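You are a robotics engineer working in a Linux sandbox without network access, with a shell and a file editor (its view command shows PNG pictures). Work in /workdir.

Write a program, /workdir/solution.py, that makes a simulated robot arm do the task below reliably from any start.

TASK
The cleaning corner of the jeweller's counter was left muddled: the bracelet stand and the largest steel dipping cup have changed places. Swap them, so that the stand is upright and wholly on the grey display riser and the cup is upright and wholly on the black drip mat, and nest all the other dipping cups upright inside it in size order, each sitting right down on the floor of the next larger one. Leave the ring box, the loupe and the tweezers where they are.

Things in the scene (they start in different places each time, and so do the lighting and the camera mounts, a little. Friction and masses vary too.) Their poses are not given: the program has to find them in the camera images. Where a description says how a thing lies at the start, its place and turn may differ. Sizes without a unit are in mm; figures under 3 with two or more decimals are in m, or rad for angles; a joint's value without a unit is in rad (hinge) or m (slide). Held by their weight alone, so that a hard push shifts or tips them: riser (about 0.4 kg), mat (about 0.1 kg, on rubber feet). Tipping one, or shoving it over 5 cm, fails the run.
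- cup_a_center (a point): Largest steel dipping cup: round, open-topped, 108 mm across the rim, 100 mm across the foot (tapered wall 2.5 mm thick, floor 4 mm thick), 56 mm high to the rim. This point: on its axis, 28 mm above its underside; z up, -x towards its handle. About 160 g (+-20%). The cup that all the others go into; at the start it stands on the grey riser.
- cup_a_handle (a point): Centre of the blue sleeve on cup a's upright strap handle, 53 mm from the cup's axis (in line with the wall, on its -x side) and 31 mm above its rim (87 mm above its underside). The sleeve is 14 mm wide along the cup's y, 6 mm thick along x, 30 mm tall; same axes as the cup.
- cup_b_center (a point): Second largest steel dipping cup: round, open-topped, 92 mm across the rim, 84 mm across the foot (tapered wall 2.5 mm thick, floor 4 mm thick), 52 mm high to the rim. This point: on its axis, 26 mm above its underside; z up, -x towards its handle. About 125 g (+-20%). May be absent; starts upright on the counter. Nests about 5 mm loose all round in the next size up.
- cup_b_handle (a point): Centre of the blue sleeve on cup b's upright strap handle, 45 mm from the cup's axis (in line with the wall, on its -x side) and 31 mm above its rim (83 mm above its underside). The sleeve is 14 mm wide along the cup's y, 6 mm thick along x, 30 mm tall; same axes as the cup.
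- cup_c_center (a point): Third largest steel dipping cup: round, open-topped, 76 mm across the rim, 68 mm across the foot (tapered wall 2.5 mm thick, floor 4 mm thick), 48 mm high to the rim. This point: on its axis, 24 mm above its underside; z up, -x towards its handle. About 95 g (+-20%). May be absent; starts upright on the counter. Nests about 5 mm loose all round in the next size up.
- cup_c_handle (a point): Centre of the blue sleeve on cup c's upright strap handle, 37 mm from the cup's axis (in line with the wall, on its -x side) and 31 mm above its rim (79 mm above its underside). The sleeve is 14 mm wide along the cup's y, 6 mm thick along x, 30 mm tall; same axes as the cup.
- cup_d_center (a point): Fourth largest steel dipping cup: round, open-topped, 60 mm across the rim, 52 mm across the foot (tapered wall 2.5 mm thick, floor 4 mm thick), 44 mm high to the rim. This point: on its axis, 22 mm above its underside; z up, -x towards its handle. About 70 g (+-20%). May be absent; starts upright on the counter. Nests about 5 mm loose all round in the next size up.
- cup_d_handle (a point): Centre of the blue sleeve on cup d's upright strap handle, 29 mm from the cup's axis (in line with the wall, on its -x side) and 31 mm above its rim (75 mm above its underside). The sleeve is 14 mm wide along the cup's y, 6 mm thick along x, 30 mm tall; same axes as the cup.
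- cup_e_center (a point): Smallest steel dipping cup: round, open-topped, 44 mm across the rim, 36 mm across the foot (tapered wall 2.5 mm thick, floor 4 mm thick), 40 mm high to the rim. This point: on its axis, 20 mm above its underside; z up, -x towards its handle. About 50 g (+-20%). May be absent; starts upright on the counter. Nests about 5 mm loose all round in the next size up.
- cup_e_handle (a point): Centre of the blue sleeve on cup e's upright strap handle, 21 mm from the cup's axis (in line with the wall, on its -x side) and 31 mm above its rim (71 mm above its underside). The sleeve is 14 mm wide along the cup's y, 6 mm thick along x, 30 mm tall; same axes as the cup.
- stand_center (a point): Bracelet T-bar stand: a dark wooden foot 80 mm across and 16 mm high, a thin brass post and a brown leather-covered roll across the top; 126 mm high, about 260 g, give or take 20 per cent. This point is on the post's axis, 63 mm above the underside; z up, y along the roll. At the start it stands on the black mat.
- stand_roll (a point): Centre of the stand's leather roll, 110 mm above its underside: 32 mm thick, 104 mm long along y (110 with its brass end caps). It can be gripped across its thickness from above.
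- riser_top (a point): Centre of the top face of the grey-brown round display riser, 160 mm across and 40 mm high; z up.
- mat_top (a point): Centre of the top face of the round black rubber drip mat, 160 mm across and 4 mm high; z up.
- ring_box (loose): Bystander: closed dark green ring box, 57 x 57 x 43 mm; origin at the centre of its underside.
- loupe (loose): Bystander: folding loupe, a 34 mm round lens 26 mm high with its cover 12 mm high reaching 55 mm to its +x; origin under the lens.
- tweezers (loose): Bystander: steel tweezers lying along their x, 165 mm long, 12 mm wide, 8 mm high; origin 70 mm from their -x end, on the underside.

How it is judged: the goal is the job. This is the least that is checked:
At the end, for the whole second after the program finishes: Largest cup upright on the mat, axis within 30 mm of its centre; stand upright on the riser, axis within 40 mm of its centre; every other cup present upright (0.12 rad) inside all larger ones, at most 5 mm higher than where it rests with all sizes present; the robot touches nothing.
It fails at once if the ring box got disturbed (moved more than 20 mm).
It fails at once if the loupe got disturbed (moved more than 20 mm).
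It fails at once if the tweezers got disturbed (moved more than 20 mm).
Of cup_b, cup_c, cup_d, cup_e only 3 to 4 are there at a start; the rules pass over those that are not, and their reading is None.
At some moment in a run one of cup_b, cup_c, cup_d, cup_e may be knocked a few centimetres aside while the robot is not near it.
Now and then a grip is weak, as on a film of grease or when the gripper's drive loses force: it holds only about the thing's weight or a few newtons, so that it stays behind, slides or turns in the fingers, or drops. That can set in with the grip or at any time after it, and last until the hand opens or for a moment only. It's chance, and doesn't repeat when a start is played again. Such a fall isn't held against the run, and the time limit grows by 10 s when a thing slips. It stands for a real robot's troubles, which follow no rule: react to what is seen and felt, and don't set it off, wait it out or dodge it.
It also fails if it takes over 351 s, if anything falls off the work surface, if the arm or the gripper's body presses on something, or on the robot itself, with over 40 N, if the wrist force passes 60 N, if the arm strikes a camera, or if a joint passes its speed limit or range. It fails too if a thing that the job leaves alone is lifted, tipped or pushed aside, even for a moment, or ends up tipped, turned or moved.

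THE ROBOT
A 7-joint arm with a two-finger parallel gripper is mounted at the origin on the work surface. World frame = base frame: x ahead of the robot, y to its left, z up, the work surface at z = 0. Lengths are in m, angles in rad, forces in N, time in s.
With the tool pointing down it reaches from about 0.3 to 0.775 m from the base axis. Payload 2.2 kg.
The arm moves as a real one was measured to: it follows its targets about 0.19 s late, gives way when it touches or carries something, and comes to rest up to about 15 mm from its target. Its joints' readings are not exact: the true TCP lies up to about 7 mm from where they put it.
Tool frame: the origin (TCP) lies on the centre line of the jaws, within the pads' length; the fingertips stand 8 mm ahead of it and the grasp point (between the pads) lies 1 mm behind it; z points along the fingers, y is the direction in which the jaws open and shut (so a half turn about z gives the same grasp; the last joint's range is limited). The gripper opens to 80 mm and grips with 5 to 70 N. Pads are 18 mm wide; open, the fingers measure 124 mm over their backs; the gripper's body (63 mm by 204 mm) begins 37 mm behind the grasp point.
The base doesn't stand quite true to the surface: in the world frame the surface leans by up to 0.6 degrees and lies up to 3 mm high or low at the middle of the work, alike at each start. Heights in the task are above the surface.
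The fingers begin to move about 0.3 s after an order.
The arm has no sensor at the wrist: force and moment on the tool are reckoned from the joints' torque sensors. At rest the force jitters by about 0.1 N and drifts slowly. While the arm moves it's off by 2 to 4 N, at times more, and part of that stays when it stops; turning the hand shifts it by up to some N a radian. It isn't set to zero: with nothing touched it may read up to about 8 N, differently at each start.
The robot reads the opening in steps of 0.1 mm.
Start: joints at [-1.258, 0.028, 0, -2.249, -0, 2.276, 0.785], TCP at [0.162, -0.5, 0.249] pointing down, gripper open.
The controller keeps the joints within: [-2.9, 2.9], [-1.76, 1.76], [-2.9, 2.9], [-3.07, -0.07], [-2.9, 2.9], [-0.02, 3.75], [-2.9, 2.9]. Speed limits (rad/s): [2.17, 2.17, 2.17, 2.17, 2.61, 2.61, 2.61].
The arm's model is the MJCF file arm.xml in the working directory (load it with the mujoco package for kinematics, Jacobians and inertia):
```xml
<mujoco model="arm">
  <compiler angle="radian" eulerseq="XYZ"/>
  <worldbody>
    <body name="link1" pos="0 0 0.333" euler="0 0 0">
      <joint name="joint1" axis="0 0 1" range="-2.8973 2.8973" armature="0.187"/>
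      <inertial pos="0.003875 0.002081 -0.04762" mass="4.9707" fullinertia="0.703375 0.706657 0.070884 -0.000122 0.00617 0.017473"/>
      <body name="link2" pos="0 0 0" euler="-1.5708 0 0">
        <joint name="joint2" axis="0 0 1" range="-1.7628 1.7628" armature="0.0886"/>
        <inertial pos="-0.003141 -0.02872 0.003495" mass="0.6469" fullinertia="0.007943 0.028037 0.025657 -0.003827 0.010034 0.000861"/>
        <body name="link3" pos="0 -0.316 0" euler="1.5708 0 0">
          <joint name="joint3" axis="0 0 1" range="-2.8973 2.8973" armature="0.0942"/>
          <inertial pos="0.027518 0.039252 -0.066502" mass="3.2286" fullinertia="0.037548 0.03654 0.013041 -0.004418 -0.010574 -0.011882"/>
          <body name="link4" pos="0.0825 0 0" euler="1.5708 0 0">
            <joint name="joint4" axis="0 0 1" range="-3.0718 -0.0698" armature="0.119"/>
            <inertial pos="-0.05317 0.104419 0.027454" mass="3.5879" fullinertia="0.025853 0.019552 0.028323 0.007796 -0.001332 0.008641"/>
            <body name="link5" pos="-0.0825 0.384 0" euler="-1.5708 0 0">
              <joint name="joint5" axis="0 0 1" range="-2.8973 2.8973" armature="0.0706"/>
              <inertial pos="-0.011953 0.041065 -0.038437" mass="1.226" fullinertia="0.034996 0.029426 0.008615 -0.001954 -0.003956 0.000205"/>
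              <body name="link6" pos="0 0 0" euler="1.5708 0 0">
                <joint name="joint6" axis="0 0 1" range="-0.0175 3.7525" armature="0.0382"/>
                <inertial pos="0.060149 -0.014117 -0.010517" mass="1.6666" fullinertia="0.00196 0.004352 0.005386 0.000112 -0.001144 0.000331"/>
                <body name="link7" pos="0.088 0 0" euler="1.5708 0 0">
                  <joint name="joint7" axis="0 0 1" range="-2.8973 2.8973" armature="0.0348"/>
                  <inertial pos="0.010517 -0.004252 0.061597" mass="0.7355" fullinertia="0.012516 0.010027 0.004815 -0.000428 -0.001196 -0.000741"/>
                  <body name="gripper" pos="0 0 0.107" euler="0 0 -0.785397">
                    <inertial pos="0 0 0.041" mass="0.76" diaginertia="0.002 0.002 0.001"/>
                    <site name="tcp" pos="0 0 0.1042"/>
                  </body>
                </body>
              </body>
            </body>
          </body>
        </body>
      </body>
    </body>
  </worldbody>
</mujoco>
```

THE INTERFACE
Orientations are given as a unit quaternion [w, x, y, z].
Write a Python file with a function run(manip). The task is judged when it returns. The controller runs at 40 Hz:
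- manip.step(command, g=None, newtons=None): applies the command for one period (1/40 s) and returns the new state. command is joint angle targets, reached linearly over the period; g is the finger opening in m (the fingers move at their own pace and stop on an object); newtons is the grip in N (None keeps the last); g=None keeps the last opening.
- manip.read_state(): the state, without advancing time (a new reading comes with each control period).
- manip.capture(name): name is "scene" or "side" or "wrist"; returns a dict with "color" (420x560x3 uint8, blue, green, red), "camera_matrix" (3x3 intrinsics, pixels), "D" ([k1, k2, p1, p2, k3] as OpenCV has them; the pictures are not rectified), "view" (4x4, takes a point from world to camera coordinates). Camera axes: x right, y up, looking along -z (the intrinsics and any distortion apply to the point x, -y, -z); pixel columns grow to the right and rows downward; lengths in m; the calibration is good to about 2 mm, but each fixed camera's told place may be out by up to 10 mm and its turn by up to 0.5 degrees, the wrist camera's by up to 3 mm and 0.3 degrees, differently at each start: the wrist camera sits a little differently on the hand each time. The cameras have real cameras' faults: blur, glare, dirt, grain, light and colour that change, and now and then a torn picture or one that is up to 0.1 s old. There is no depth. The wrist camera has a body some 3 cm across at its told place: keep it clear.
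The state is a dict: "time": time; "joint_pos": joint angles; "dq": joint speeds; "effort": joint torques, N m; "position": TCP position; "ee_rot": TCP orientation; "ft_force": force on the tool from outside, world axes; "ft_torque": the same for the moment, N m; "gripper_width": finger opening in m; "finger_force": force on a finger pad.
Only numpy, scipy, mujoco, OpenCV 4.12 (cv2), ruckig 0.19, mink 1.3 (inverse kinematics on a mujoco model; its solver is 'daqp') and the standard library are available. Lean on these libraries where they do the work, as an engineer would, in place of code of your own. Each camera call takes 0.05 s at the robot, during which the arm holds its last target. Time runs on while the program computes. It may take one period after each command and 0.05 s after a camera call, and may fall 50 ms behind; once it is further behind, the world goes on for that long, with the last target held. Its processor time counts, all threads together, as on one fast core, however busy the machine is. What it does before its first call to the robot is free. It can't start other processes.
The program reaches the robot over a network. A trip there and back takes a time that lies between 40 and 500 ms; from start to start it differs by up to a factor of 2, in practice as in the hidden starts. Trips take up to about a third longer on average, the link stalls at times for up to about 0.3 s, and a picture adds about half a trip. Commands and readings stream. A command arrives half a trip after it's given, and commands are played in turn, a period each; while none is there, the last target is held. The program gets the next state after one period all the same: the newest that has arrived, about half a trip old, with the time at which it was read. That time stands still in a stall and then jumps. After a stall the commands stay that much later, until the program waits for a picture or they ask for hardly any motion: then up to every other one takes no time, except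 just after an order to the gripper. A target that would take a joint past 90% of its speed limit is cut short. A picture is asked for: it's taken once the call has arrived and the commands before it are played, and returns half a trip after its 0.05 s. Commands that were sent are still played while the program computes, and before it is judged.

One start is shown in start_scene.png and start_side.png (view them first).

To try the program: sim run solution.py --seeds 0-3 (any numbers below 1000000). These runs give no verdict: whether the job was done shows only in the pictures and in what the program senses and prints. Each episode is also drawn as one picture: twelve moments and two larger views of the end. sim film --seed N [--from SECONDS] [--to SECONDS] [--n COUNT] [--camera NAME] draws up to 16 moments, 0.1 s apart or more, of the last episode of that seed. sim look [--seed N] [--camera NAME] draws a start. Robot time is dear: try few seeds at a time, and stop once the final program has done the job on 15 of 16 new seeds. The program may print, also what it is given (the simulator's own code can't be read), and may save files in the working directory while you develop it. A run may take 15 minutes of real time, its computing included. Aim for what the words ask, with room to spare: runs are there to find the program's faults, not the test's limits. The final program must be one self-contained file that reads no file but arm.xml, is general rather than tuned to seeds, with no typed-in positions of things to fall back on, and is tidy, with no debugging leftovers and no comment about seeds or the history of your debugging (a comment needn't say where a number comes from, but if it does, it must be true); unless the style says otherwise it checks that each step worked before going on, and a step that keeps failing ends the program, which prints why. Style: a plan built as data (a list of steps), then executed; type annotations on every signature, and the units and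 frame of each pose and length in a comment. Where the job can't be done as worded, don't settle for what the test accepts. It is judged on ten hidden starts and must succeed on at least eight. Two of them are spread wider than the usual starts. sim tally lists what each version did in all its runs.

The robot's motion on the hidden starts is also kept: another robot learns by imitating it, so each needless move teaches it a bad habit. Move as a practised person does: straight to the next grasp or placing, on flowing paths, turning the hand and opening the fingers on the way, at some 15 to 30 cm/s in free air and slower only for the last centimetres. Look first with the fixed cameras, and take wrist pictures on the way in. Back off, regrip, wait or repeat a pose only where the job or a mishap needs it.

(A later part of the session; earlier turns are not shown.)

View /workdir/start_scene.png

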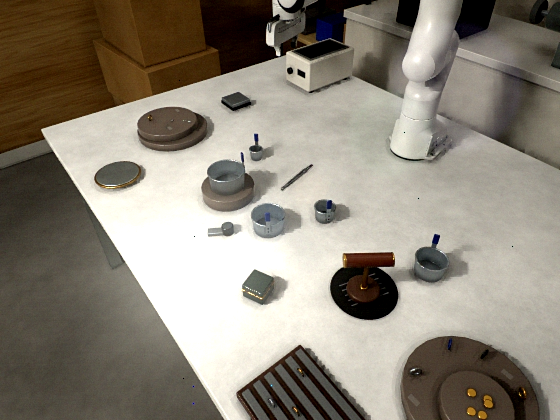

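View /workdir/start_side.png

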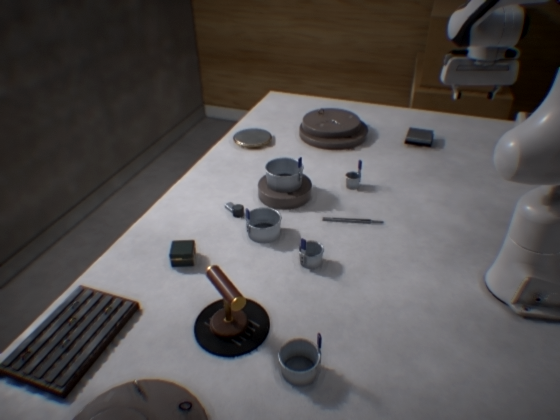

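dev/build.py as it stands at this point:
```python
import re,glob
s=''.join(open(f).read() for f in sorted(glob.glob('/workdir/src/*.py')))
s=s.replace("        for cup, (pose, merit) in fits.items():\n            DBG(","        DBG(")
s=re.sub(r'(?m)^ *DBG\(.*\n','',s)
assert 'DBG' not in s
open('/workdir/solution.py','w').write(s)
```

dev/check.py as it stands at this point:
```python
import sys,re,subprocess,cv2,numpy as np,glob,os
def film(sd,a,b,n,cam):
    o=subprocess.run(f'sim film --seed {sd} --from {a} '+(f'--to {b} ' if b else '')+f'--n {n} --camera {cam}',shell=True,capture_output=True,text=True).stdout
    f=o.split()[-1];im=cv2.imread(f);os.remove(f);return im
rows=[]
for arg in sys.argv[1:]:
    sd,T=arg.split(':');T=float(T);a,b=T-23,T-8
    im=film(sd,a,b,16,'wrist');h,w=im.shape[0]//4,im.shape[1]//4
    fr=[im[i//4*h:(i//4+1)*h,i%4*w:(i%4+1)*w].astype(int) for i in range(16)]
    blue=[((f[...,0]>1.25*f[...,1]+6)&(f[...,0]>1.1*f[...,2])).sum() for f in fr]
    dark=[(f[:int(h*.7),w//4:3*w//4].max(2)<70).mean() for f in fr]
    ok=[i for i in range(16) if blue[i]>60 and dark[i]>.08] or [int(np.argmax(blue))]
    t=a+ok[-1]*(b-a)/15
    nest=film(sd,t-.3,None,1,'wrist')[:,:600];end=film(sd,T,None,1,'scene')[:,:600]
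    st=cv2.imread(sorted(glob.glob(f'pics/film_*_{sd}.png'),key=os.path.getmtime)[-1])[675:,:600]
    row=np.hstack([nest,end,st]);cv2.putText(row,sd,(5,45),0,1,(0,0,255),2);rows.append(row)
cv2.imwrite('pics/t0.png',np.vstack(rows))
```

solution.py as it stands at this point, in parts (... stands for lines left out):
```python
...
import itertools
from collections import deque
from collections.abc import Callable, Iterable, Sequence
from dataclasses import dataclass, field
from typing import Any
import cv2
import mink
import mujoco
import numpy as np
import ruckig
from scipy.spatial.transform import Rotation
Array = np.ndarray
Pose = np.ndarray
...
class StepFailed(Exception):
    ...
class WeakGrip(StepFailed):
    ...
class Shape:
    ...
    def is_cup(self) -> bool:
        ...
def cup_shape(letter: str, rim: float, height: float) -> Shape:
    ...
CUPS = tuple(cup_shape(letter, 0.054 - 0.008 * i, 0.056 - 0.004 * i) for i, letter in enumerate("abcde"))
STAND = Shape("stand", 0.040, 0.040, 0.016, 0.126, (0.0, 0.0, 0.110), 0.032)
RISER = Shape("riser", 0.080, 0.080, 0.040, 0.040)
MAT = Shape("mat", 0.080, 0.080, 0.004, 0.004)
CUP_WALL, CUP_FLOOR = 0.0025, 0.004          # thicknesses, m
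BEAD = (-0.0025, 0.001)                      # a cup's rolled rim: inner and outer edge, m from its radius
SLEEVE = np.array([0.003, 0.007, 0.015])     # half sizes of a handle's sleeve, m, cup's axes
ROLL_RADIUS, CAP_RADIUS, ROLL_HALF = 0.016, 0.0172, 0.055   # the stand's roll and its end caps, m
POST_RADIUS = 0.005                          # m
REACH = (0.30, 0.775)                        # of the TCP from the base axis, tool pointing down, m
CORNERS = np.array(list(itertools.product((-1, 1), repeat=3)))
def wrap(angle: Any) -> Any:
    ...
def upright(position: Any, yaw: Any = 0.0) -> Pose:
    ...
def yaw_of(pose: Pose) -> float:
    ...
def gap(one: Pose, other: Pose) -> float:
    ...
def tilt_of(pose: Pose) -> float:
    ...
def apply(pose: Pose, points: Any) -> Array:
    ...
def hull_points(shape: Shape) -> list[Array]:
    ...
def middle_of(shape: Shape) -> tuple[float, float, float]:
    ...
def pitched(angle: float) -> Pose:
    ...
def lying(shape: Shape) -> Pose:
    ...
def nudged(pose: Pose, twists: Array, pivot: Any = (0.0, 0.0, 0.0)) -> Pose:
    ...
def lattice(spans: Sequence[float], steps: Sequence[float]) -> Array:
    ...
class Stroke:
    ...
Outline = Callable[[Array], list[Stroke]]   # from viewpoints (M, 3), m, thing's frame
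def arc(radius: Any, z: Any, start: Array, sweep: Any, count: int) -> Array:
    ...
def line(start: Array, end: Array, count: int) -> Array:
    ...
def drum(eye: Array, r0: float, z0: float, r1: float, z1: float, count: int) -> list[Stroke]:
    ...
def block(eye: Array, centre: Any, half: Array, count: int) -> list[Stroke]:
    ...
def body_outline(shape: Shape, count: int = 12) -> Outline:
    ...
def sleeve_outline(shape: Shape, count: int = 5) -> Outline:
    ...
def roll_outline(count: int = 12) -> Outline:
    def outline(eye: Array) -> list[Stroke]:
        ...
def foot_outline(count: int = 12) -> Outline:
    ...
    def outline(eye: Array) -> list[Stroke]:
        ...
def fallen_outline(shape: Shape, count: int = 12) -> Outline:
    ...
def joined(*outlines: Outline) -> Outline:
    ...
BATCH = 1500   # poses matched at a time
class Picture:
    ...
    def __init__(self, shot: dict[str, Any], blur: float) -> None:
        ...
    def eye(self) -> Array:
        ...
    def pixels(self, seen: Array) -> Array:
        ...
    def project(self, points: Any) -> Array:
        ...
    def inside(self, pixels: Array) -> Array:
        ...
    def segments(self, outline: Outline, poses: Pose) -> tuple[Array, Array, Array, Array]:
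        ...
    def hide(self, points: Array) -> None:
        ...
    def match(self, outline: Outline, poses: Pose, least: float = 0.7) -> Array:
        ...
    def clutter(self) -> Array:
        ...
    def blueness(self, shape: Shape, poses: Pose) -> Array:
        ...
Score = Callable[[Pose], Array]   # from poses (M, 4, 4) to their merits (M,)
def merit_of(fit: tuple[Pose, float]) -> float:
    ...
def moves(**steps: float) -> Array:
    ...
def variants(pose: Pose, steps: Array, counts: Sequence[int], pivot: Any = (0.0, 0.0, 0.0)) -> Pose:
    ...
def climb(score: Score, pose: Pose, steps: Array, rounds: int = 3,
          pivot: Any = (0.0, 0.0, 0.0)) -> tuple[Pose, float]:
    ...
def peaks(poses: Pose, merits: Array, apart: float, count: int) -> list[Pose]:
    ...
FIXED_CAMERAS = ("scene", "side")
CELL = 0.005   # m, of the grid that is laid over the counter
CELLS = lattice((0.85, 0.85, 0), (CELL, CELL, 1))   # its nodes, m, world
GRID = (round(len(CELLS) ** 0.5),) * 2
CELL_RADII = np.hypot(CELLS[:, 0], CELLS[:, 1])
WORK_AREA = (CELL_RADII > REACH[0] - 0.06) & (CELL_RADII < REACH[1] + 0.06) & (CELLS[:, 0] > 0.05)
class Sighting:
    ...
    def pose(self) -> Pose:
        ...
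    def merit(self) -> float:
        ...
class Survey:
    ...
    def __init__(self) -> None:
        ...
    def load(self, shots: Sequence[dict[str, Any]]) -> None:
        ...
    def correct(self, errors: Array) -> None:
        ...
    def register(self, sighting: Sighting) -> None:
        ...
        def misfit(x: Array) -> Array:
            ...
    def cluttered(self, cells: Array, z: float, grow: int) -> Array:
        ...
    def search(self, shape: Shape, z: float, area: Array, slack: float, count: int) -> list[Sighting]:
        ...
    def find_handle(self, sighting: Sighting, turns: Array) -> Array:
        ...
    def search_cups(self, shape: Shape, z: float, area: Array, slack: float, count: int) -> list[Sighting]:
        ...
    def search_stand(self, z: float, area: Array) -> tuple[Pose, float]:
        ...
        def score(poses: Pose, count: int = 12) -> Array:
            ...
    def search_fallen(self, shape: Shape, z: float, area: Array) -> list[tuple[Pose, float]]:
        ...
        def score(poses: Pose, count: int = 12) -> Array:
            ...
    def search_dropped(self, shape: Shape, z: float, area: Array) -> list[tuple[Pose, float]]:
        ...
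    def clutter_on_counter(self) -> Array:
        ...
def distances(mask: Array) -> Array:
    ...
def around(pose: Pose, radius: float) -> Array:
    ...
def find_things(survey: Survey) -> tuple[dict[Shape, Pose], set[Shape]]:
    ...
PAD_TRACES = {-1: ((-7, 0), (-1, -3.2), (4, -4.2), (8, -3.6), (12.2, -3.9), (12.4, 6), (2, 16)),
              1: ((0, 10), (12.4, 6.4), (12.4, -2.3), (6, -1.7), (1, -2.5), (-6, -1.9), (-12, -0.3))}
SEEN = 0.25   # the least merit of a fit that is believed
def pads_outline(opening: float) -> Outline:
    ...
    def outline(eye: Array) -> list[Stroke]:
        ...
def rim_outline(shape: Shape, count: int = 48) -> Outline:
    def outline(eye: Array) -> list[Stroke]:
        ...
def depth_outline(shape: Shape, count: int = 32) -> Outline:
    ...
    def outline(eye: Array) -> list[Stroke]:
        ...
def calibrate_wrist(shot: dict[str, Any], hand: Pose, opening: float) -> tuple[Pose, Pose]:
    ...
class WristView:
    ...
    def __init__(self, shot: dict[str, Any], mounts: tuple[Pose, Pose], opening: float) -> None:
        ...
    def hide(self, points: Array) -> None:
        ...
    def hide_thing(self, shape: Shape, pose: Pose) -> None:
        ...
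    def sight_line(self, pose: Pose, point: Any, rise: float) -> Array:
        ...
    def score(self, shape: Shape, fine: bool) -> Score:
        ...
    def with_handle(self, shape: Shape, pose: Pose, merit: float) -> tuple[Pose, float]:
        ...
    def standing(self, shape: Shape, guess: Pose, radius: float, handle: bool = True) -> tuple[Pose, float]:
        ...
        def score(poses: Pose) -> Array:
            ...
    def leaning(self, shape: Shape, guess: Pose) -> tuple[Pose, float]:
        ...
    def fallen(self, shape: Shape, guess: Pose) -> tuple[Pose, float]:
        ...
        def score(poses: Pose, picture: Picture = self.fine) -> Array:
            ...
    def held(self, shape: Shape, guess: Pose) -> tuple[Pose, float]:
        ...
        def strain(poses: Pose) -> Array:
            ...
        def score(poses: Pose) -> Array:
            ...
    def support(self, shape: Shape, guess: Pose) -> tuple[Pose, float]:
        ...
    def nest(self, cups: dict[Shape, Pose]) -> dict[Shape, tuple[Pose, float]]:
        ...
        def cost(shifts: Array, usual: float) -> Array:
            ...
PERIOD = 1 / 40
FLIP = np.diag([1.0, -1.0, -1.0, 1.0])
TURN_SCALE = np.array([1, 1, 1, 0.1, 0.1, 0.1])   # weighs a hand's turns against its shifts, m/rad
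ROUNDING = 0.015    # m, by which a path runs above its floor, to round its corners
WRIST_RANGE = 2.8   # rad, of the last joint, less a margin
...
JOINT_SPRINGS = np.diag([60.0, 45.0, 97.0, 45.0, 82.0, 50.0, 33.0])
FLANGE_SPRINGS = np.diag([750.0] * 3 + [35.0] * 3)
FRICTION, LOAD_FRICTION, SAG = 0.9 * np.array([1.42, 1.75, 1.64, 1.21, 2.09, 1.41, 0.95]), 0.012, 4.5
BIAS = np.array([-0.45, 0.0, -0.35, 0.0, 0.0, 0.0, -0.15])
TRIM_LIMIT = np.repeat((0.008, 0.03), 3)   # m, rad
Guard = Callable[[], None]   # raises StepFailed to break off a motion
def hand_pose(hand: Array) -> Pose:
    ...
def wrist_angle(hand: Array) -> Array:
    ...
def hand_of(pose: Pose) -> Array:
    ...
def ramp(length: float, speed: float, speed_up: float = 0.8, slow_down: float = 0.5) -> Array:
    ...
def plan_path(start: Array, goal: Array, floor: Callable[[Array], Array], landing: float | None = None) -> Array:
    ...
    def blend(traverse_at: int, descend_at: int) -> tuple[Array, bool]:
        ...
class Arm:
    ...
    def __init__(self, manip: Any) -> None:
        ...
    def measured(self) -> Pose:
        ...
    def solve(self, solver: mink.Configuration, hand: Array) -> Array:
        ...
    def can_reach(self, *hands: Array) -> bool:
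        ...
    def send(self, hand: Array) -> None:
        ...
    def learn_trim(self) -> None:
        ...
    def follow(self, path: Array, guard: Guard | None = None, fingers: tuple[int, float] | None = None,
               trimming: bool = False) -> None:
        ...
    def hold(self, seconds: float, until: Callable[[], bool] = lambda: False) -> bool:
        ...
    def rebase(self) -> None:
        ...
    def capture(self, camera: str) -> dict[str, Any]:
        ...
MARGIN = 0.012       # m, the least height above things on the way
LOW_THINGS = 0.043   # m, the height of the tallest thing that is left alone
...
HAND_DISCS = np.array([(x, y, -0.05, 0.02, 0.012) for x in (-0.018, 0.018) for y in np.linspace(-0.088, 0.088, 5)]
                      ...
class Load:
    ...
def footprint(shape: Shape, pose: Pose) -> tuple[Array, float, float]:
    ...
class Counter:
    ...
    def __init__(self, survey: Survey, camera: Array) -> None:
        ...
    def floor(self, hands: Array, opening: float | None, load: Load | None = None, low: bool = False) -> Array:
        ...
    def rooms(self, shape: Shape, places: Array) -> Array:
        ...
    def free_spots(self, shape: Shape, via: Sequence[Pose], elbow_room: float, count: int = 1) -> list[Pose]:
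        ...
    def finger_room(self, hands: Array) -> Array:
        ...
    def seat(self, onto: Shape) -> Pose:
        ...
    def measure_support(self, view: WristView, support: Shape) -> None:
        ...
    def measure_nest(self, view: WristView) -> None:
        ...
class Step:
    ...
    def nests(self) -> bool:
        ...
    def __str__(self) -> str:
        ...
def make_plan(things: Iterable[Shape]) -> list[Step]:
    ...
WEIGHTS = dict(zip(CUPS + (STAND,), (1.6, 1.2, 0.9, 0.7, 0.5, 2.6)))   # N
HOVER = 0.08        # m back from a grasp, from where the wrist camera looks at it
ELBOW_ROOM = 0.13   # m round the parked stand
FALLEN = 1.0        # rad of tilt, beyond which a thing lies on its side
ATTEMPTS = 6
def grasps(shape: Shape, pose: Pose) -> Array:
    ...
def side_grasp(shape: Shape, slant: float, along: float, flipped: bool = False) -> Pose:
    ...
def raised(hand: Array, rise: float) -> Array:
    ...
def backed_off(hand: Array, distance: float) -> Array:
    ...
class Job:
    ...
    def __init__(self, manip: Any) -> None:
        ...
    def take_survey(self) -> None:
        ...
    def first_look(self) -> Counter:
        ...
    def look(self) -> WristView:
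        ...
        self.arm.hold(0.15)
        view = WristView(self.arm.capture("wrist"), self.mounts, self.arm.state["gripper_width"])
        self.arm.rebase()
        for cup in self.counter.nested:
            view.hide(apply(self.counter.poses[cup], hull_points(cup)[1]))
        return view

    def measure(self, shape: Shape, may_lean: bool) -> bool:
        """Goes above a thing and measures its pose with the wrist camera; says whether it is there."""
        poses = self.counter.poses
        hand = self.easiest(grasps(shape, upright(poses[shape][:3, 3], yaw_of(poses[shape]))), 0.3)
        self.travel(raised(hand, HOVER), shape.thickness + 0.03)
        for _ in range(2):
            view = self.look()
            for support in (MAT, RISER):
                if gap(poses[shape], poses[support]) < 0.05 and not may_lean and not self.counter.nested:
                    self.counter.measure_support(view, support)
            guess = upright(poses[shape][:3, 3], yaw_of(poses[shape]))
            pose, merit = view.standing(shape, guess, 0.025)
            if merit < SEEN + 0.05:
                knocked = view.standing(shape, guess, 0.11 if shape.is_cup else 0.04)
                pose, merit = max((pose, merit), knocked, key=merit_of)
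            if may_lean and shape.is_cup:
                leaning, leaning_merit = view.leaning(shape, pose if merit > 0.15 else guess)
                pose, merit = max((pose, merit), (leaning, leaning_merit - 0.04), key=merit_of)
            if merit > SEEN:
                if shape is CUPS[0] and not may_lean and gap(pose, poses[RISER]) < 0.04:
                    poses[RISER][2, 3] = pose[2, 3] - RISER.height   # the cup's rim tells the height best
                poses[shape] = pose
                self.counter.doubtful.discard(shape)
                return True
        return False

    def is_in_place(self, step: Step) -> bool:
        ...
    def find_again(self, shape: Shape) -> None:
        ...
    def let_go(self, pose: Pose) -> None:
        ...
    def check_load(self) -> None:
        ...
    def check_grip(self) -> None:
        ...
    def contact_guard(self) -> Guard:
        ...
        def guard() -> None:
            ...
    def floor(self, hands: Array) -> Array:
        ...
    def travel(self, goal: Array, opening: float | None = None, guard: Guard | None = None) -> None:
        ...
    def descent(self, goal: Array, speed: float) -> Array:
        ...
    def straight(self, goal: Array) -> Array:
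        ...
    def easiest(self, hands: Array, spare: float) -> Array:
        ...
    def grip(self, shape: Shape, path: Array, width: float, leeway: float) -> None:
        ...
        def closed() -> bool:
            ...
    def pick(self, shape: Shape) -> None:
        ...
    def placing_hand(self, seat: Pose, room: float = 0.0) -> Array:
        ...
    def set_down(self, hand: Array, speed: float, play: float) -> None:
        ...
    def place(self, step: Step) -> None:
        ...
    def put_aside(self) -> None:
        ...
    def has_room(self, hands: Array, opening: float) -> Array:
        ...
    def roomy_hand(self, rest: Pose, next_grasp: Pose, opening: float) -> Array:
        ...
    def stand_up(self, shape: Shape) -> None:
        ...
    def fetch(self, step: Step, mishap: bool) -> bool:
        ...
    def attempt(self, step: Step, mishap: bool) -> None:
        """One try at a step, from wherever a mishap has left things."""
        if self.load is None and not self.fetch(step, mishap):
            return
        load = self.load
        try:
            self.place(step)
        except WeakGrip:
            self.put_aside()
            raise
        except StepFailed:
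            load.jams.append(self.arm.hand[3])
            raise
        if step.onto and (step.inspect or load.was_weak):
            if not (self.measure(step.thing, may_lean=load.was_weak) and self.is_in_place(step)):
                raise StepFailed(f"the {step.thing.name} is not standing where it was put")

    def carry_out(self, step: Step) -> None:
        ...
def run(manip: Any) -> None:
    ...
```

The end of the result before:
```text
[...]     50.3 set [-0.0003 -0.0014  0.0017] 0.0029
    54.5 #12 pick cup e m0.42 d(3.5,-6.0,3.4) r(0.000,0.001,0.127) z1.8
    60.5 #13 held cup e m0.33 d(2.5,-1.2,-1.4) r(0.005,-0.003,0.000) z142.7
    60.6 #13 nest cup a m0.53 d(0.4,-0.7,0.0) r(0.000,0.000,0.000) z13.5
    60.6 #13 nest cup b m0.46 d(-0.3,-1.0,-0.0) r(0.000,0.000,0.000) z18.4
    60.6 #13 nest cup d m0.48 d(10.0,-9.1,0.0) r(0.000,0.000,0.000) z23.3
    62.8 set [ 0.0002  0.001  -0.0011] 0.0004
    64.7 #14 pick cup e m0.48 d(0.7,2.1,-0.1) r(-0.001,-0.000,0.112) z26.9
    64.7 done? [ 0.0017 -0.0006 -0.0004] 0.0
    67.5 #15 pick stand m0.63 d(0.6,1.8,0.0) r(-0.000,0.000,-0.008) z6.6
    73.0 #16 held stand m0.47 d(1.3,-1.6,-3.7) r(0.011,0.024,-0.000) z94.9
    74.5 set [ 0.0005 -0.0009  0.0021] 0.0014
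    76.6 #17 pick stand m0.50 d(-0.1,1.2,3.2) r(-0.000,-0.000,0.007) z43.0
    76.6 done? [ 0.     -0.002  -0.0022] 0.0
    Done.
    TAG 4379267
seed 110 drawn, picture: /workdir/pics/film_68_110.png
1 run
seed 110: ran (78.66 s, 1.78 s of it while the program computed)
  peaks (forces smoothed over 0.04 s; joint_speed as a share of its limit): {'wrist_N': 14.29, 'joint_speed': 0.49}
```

```bash
cd /workdir; python3 - <<'P'
exec(open('dev/sub.py').read())
sub('src/f_job.py',
'''may_lean: bool) -> bool:
        """Goes above a thing and measures its pose with the wrist camera; says whether it is there."""''',
'''may_lean: bool, spare: float = 0.3) -> bool:
        """Goes above a thing, leaving the last joint `spare` rad for the grasp, and measures the thing's
        pose with the wrist camera; says whether it is there."""''',
'yaw_of(poses[shape]))), 0.3)','yaw_of(poses[shape]))), spare)',
'may_lean=load.was_weak)','may_lean=load.was_weak, spare=0.0)')
P
python3 dev/build.py; python3 -m pyflakes solution.py; awk 'length>120' solution.py; md5sum solution.py
cat > dev/batch.sh <<'P'
cd /workdir; sim run solution.py --seeds $1 | tee /tmp/o | grep -v drawn; python3 dev/check.py $(sed -n 's/^seed \([0-9]*\): ran (\([0-9.]*\) s.*/\1:\2/p' /tmp/o)
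P
bash dev/batch.sh 112-115
```

View /workdir/pics/t0.png

```text
64f5b7c620b6bc3315a2cad7eaefebf7  solution.py
seed 112: ran (75.33 s, 2.13 s of it while the program computed)
  peaks (forces smoothed over 0.04 s; joint_speed as a share of its limit): {'wrist_N': 10.78, 'joint_speed': 0.44}
  printed:
    cup e to cup a: the grip on the cup e went weak.
    Done.
seed 113: ran (87.28 s, 2.28 s of it while the program computed)
  peaks (forces smoothed over 0.04 s; joint_speed as a share of its limit): {'wrist_N': 10.97, 'joint_speed': 0.5}
  printed:
    Done.
seed 114: ran (83.05 s, 2.73 s of it while the program computed)
  peaks (forces smoothed over 0.04 s; joint_speed as a share of its limit): {'wrist_N': 5.96, 'joint_speed': 0.56}
  printed:
    Done.
seed 115: ran (78.26 s, 3.05 s of it while the program computed)
  peaks (forces smoothed over 0.04 s; joint_speed as a share of its limit): {'wrist_N': 11.37, 'joint_speed': 0.53}
  printed:
    Done.
4 run
```

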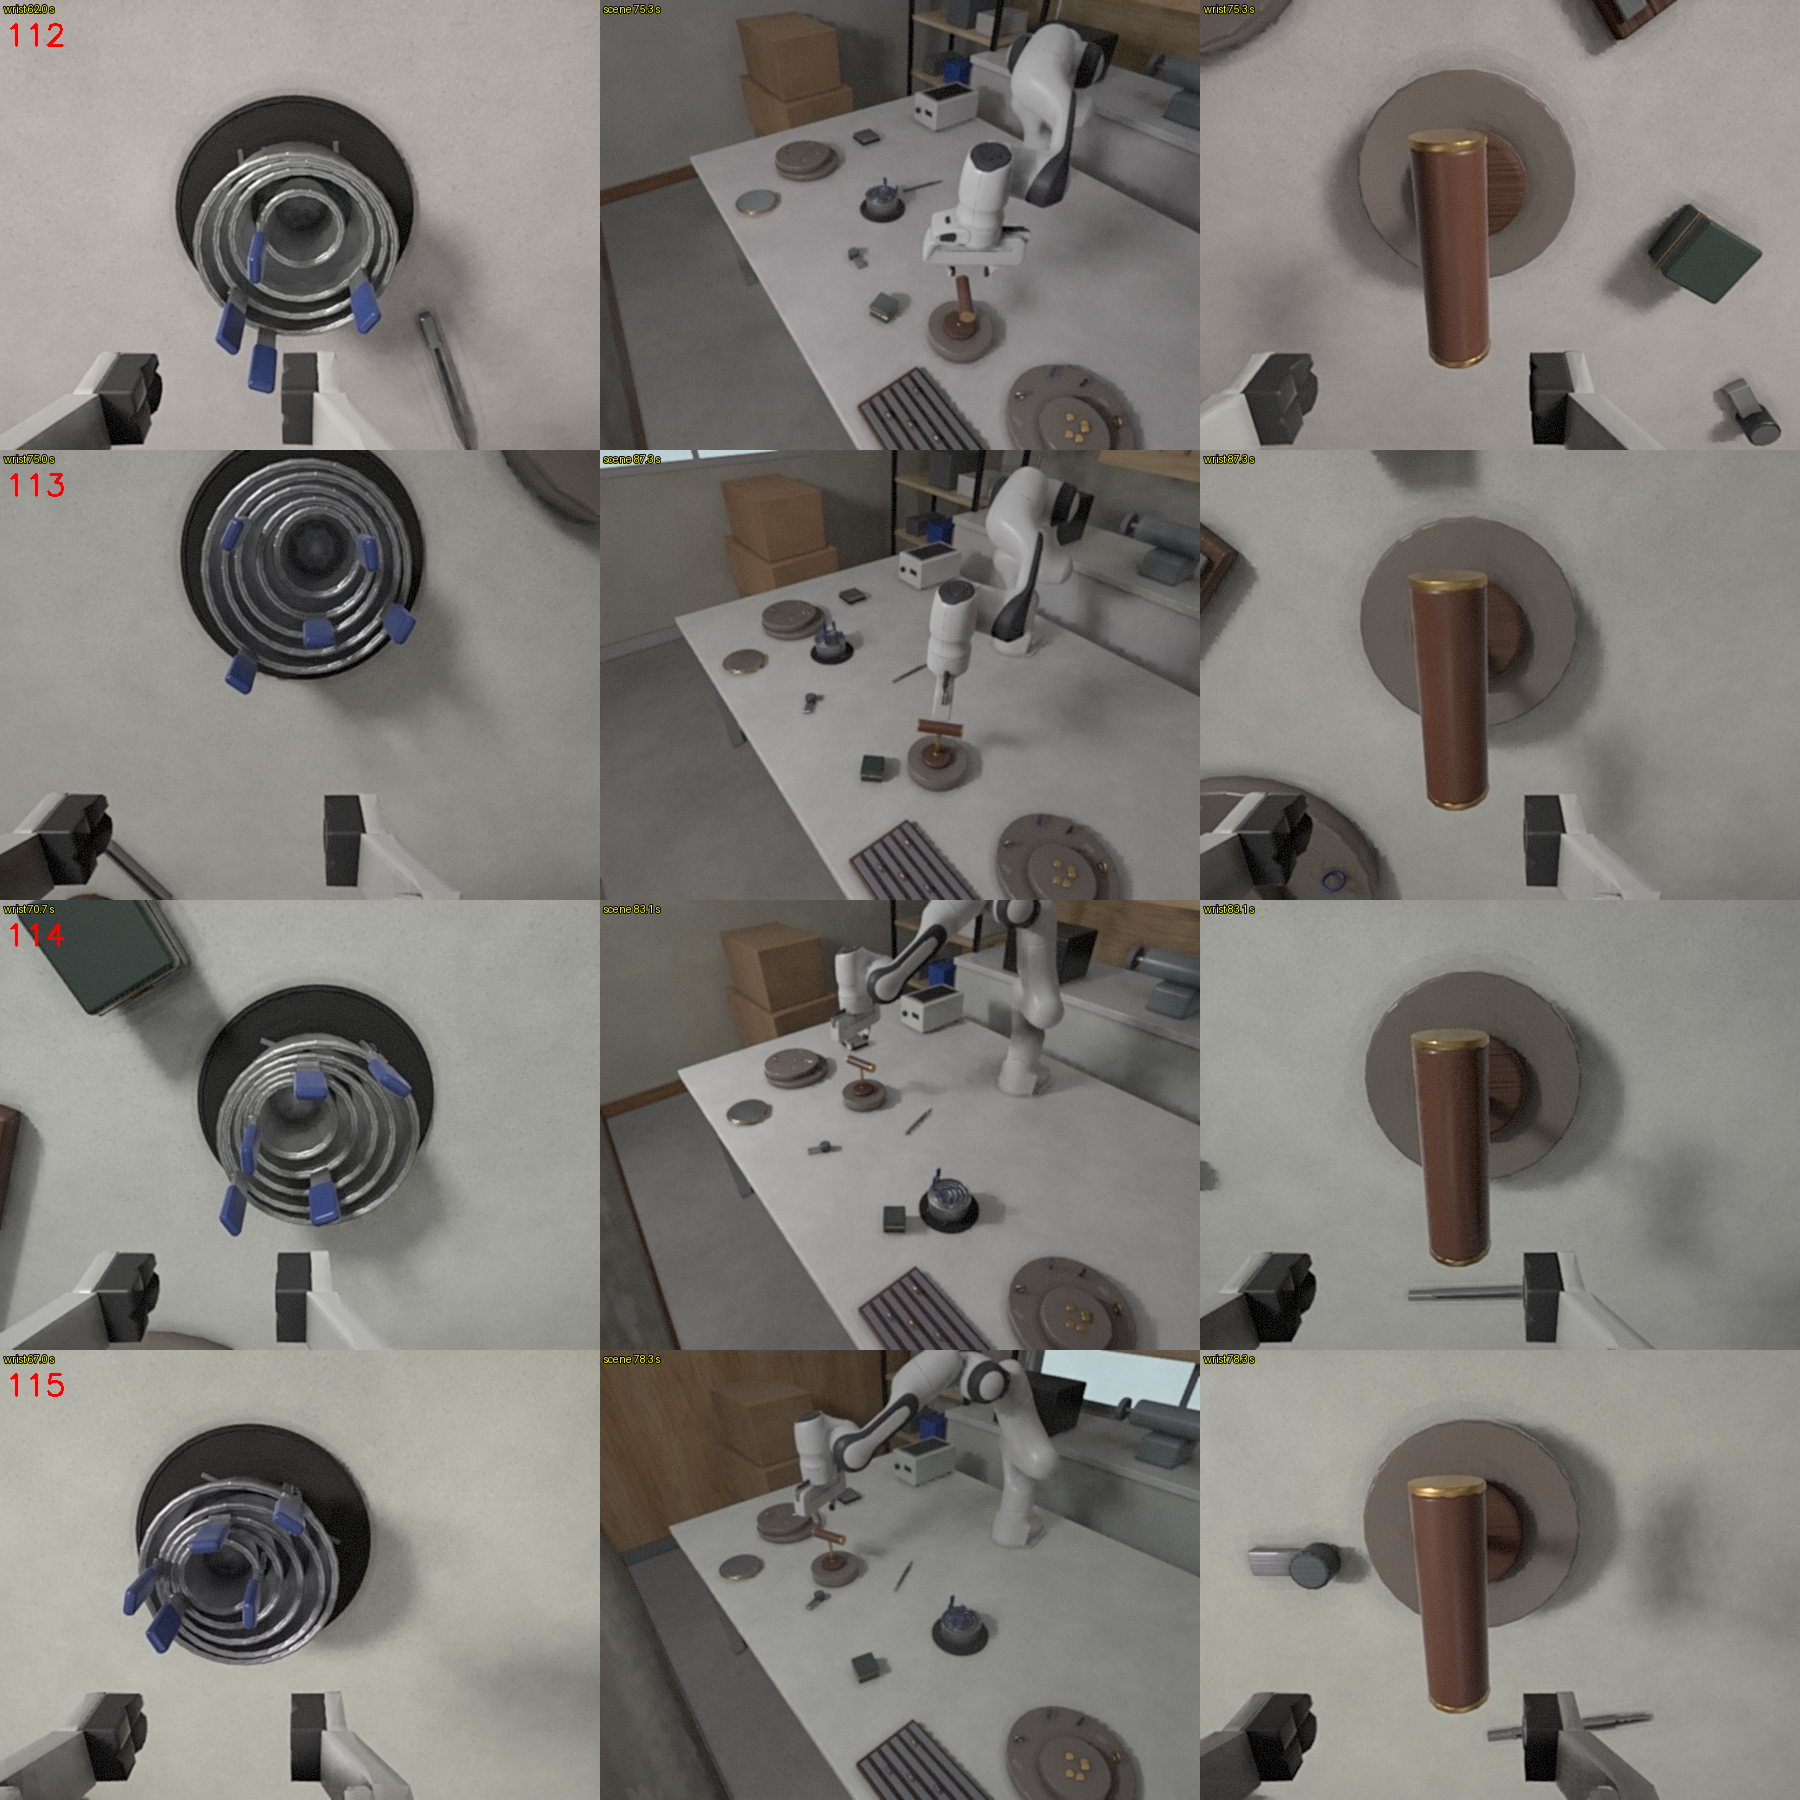

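```bash
cd /workdir; bash dev/batch.sh 116-119
```

View /workdir/pics/t0.png

```text
seed 116: ran (77.49 s, 2.42 s of it while the program computed)
  peaks (forces smoothed over 0.04 s; joint_speed as a share of its limit): {'wrist_N': 6.12, 'joint_speed': 0.45}
  printed:
    Done.
seed 117: ran (82.99 s, 2.22 s of it while the program computed)
  peaks (forces smoothed over 0.04 s; joint_speed as a share of its limit): {'wrist_N': 7.45, 'joint_speed': 0.57}
  printed:
    Done.
seed 118: ran (86.04 s, 2.57 s of it while the program computed)
  peaks (forces smoothed over 0.04 s; joint_speed as a share of its limit): {'wrist_N': 5.92, 'joint_speed': 0.46}
  printed:
    Done.
seed 119: ran (87.23 s, 3.72 s of it while the program computed)
  peaks (forces smoothed over 0.04 s; joint_speed as a share of its limit): {'wrist_N': 7.72, 'joint_speed': 0.53}
  printed:
    Done.
4 run
```

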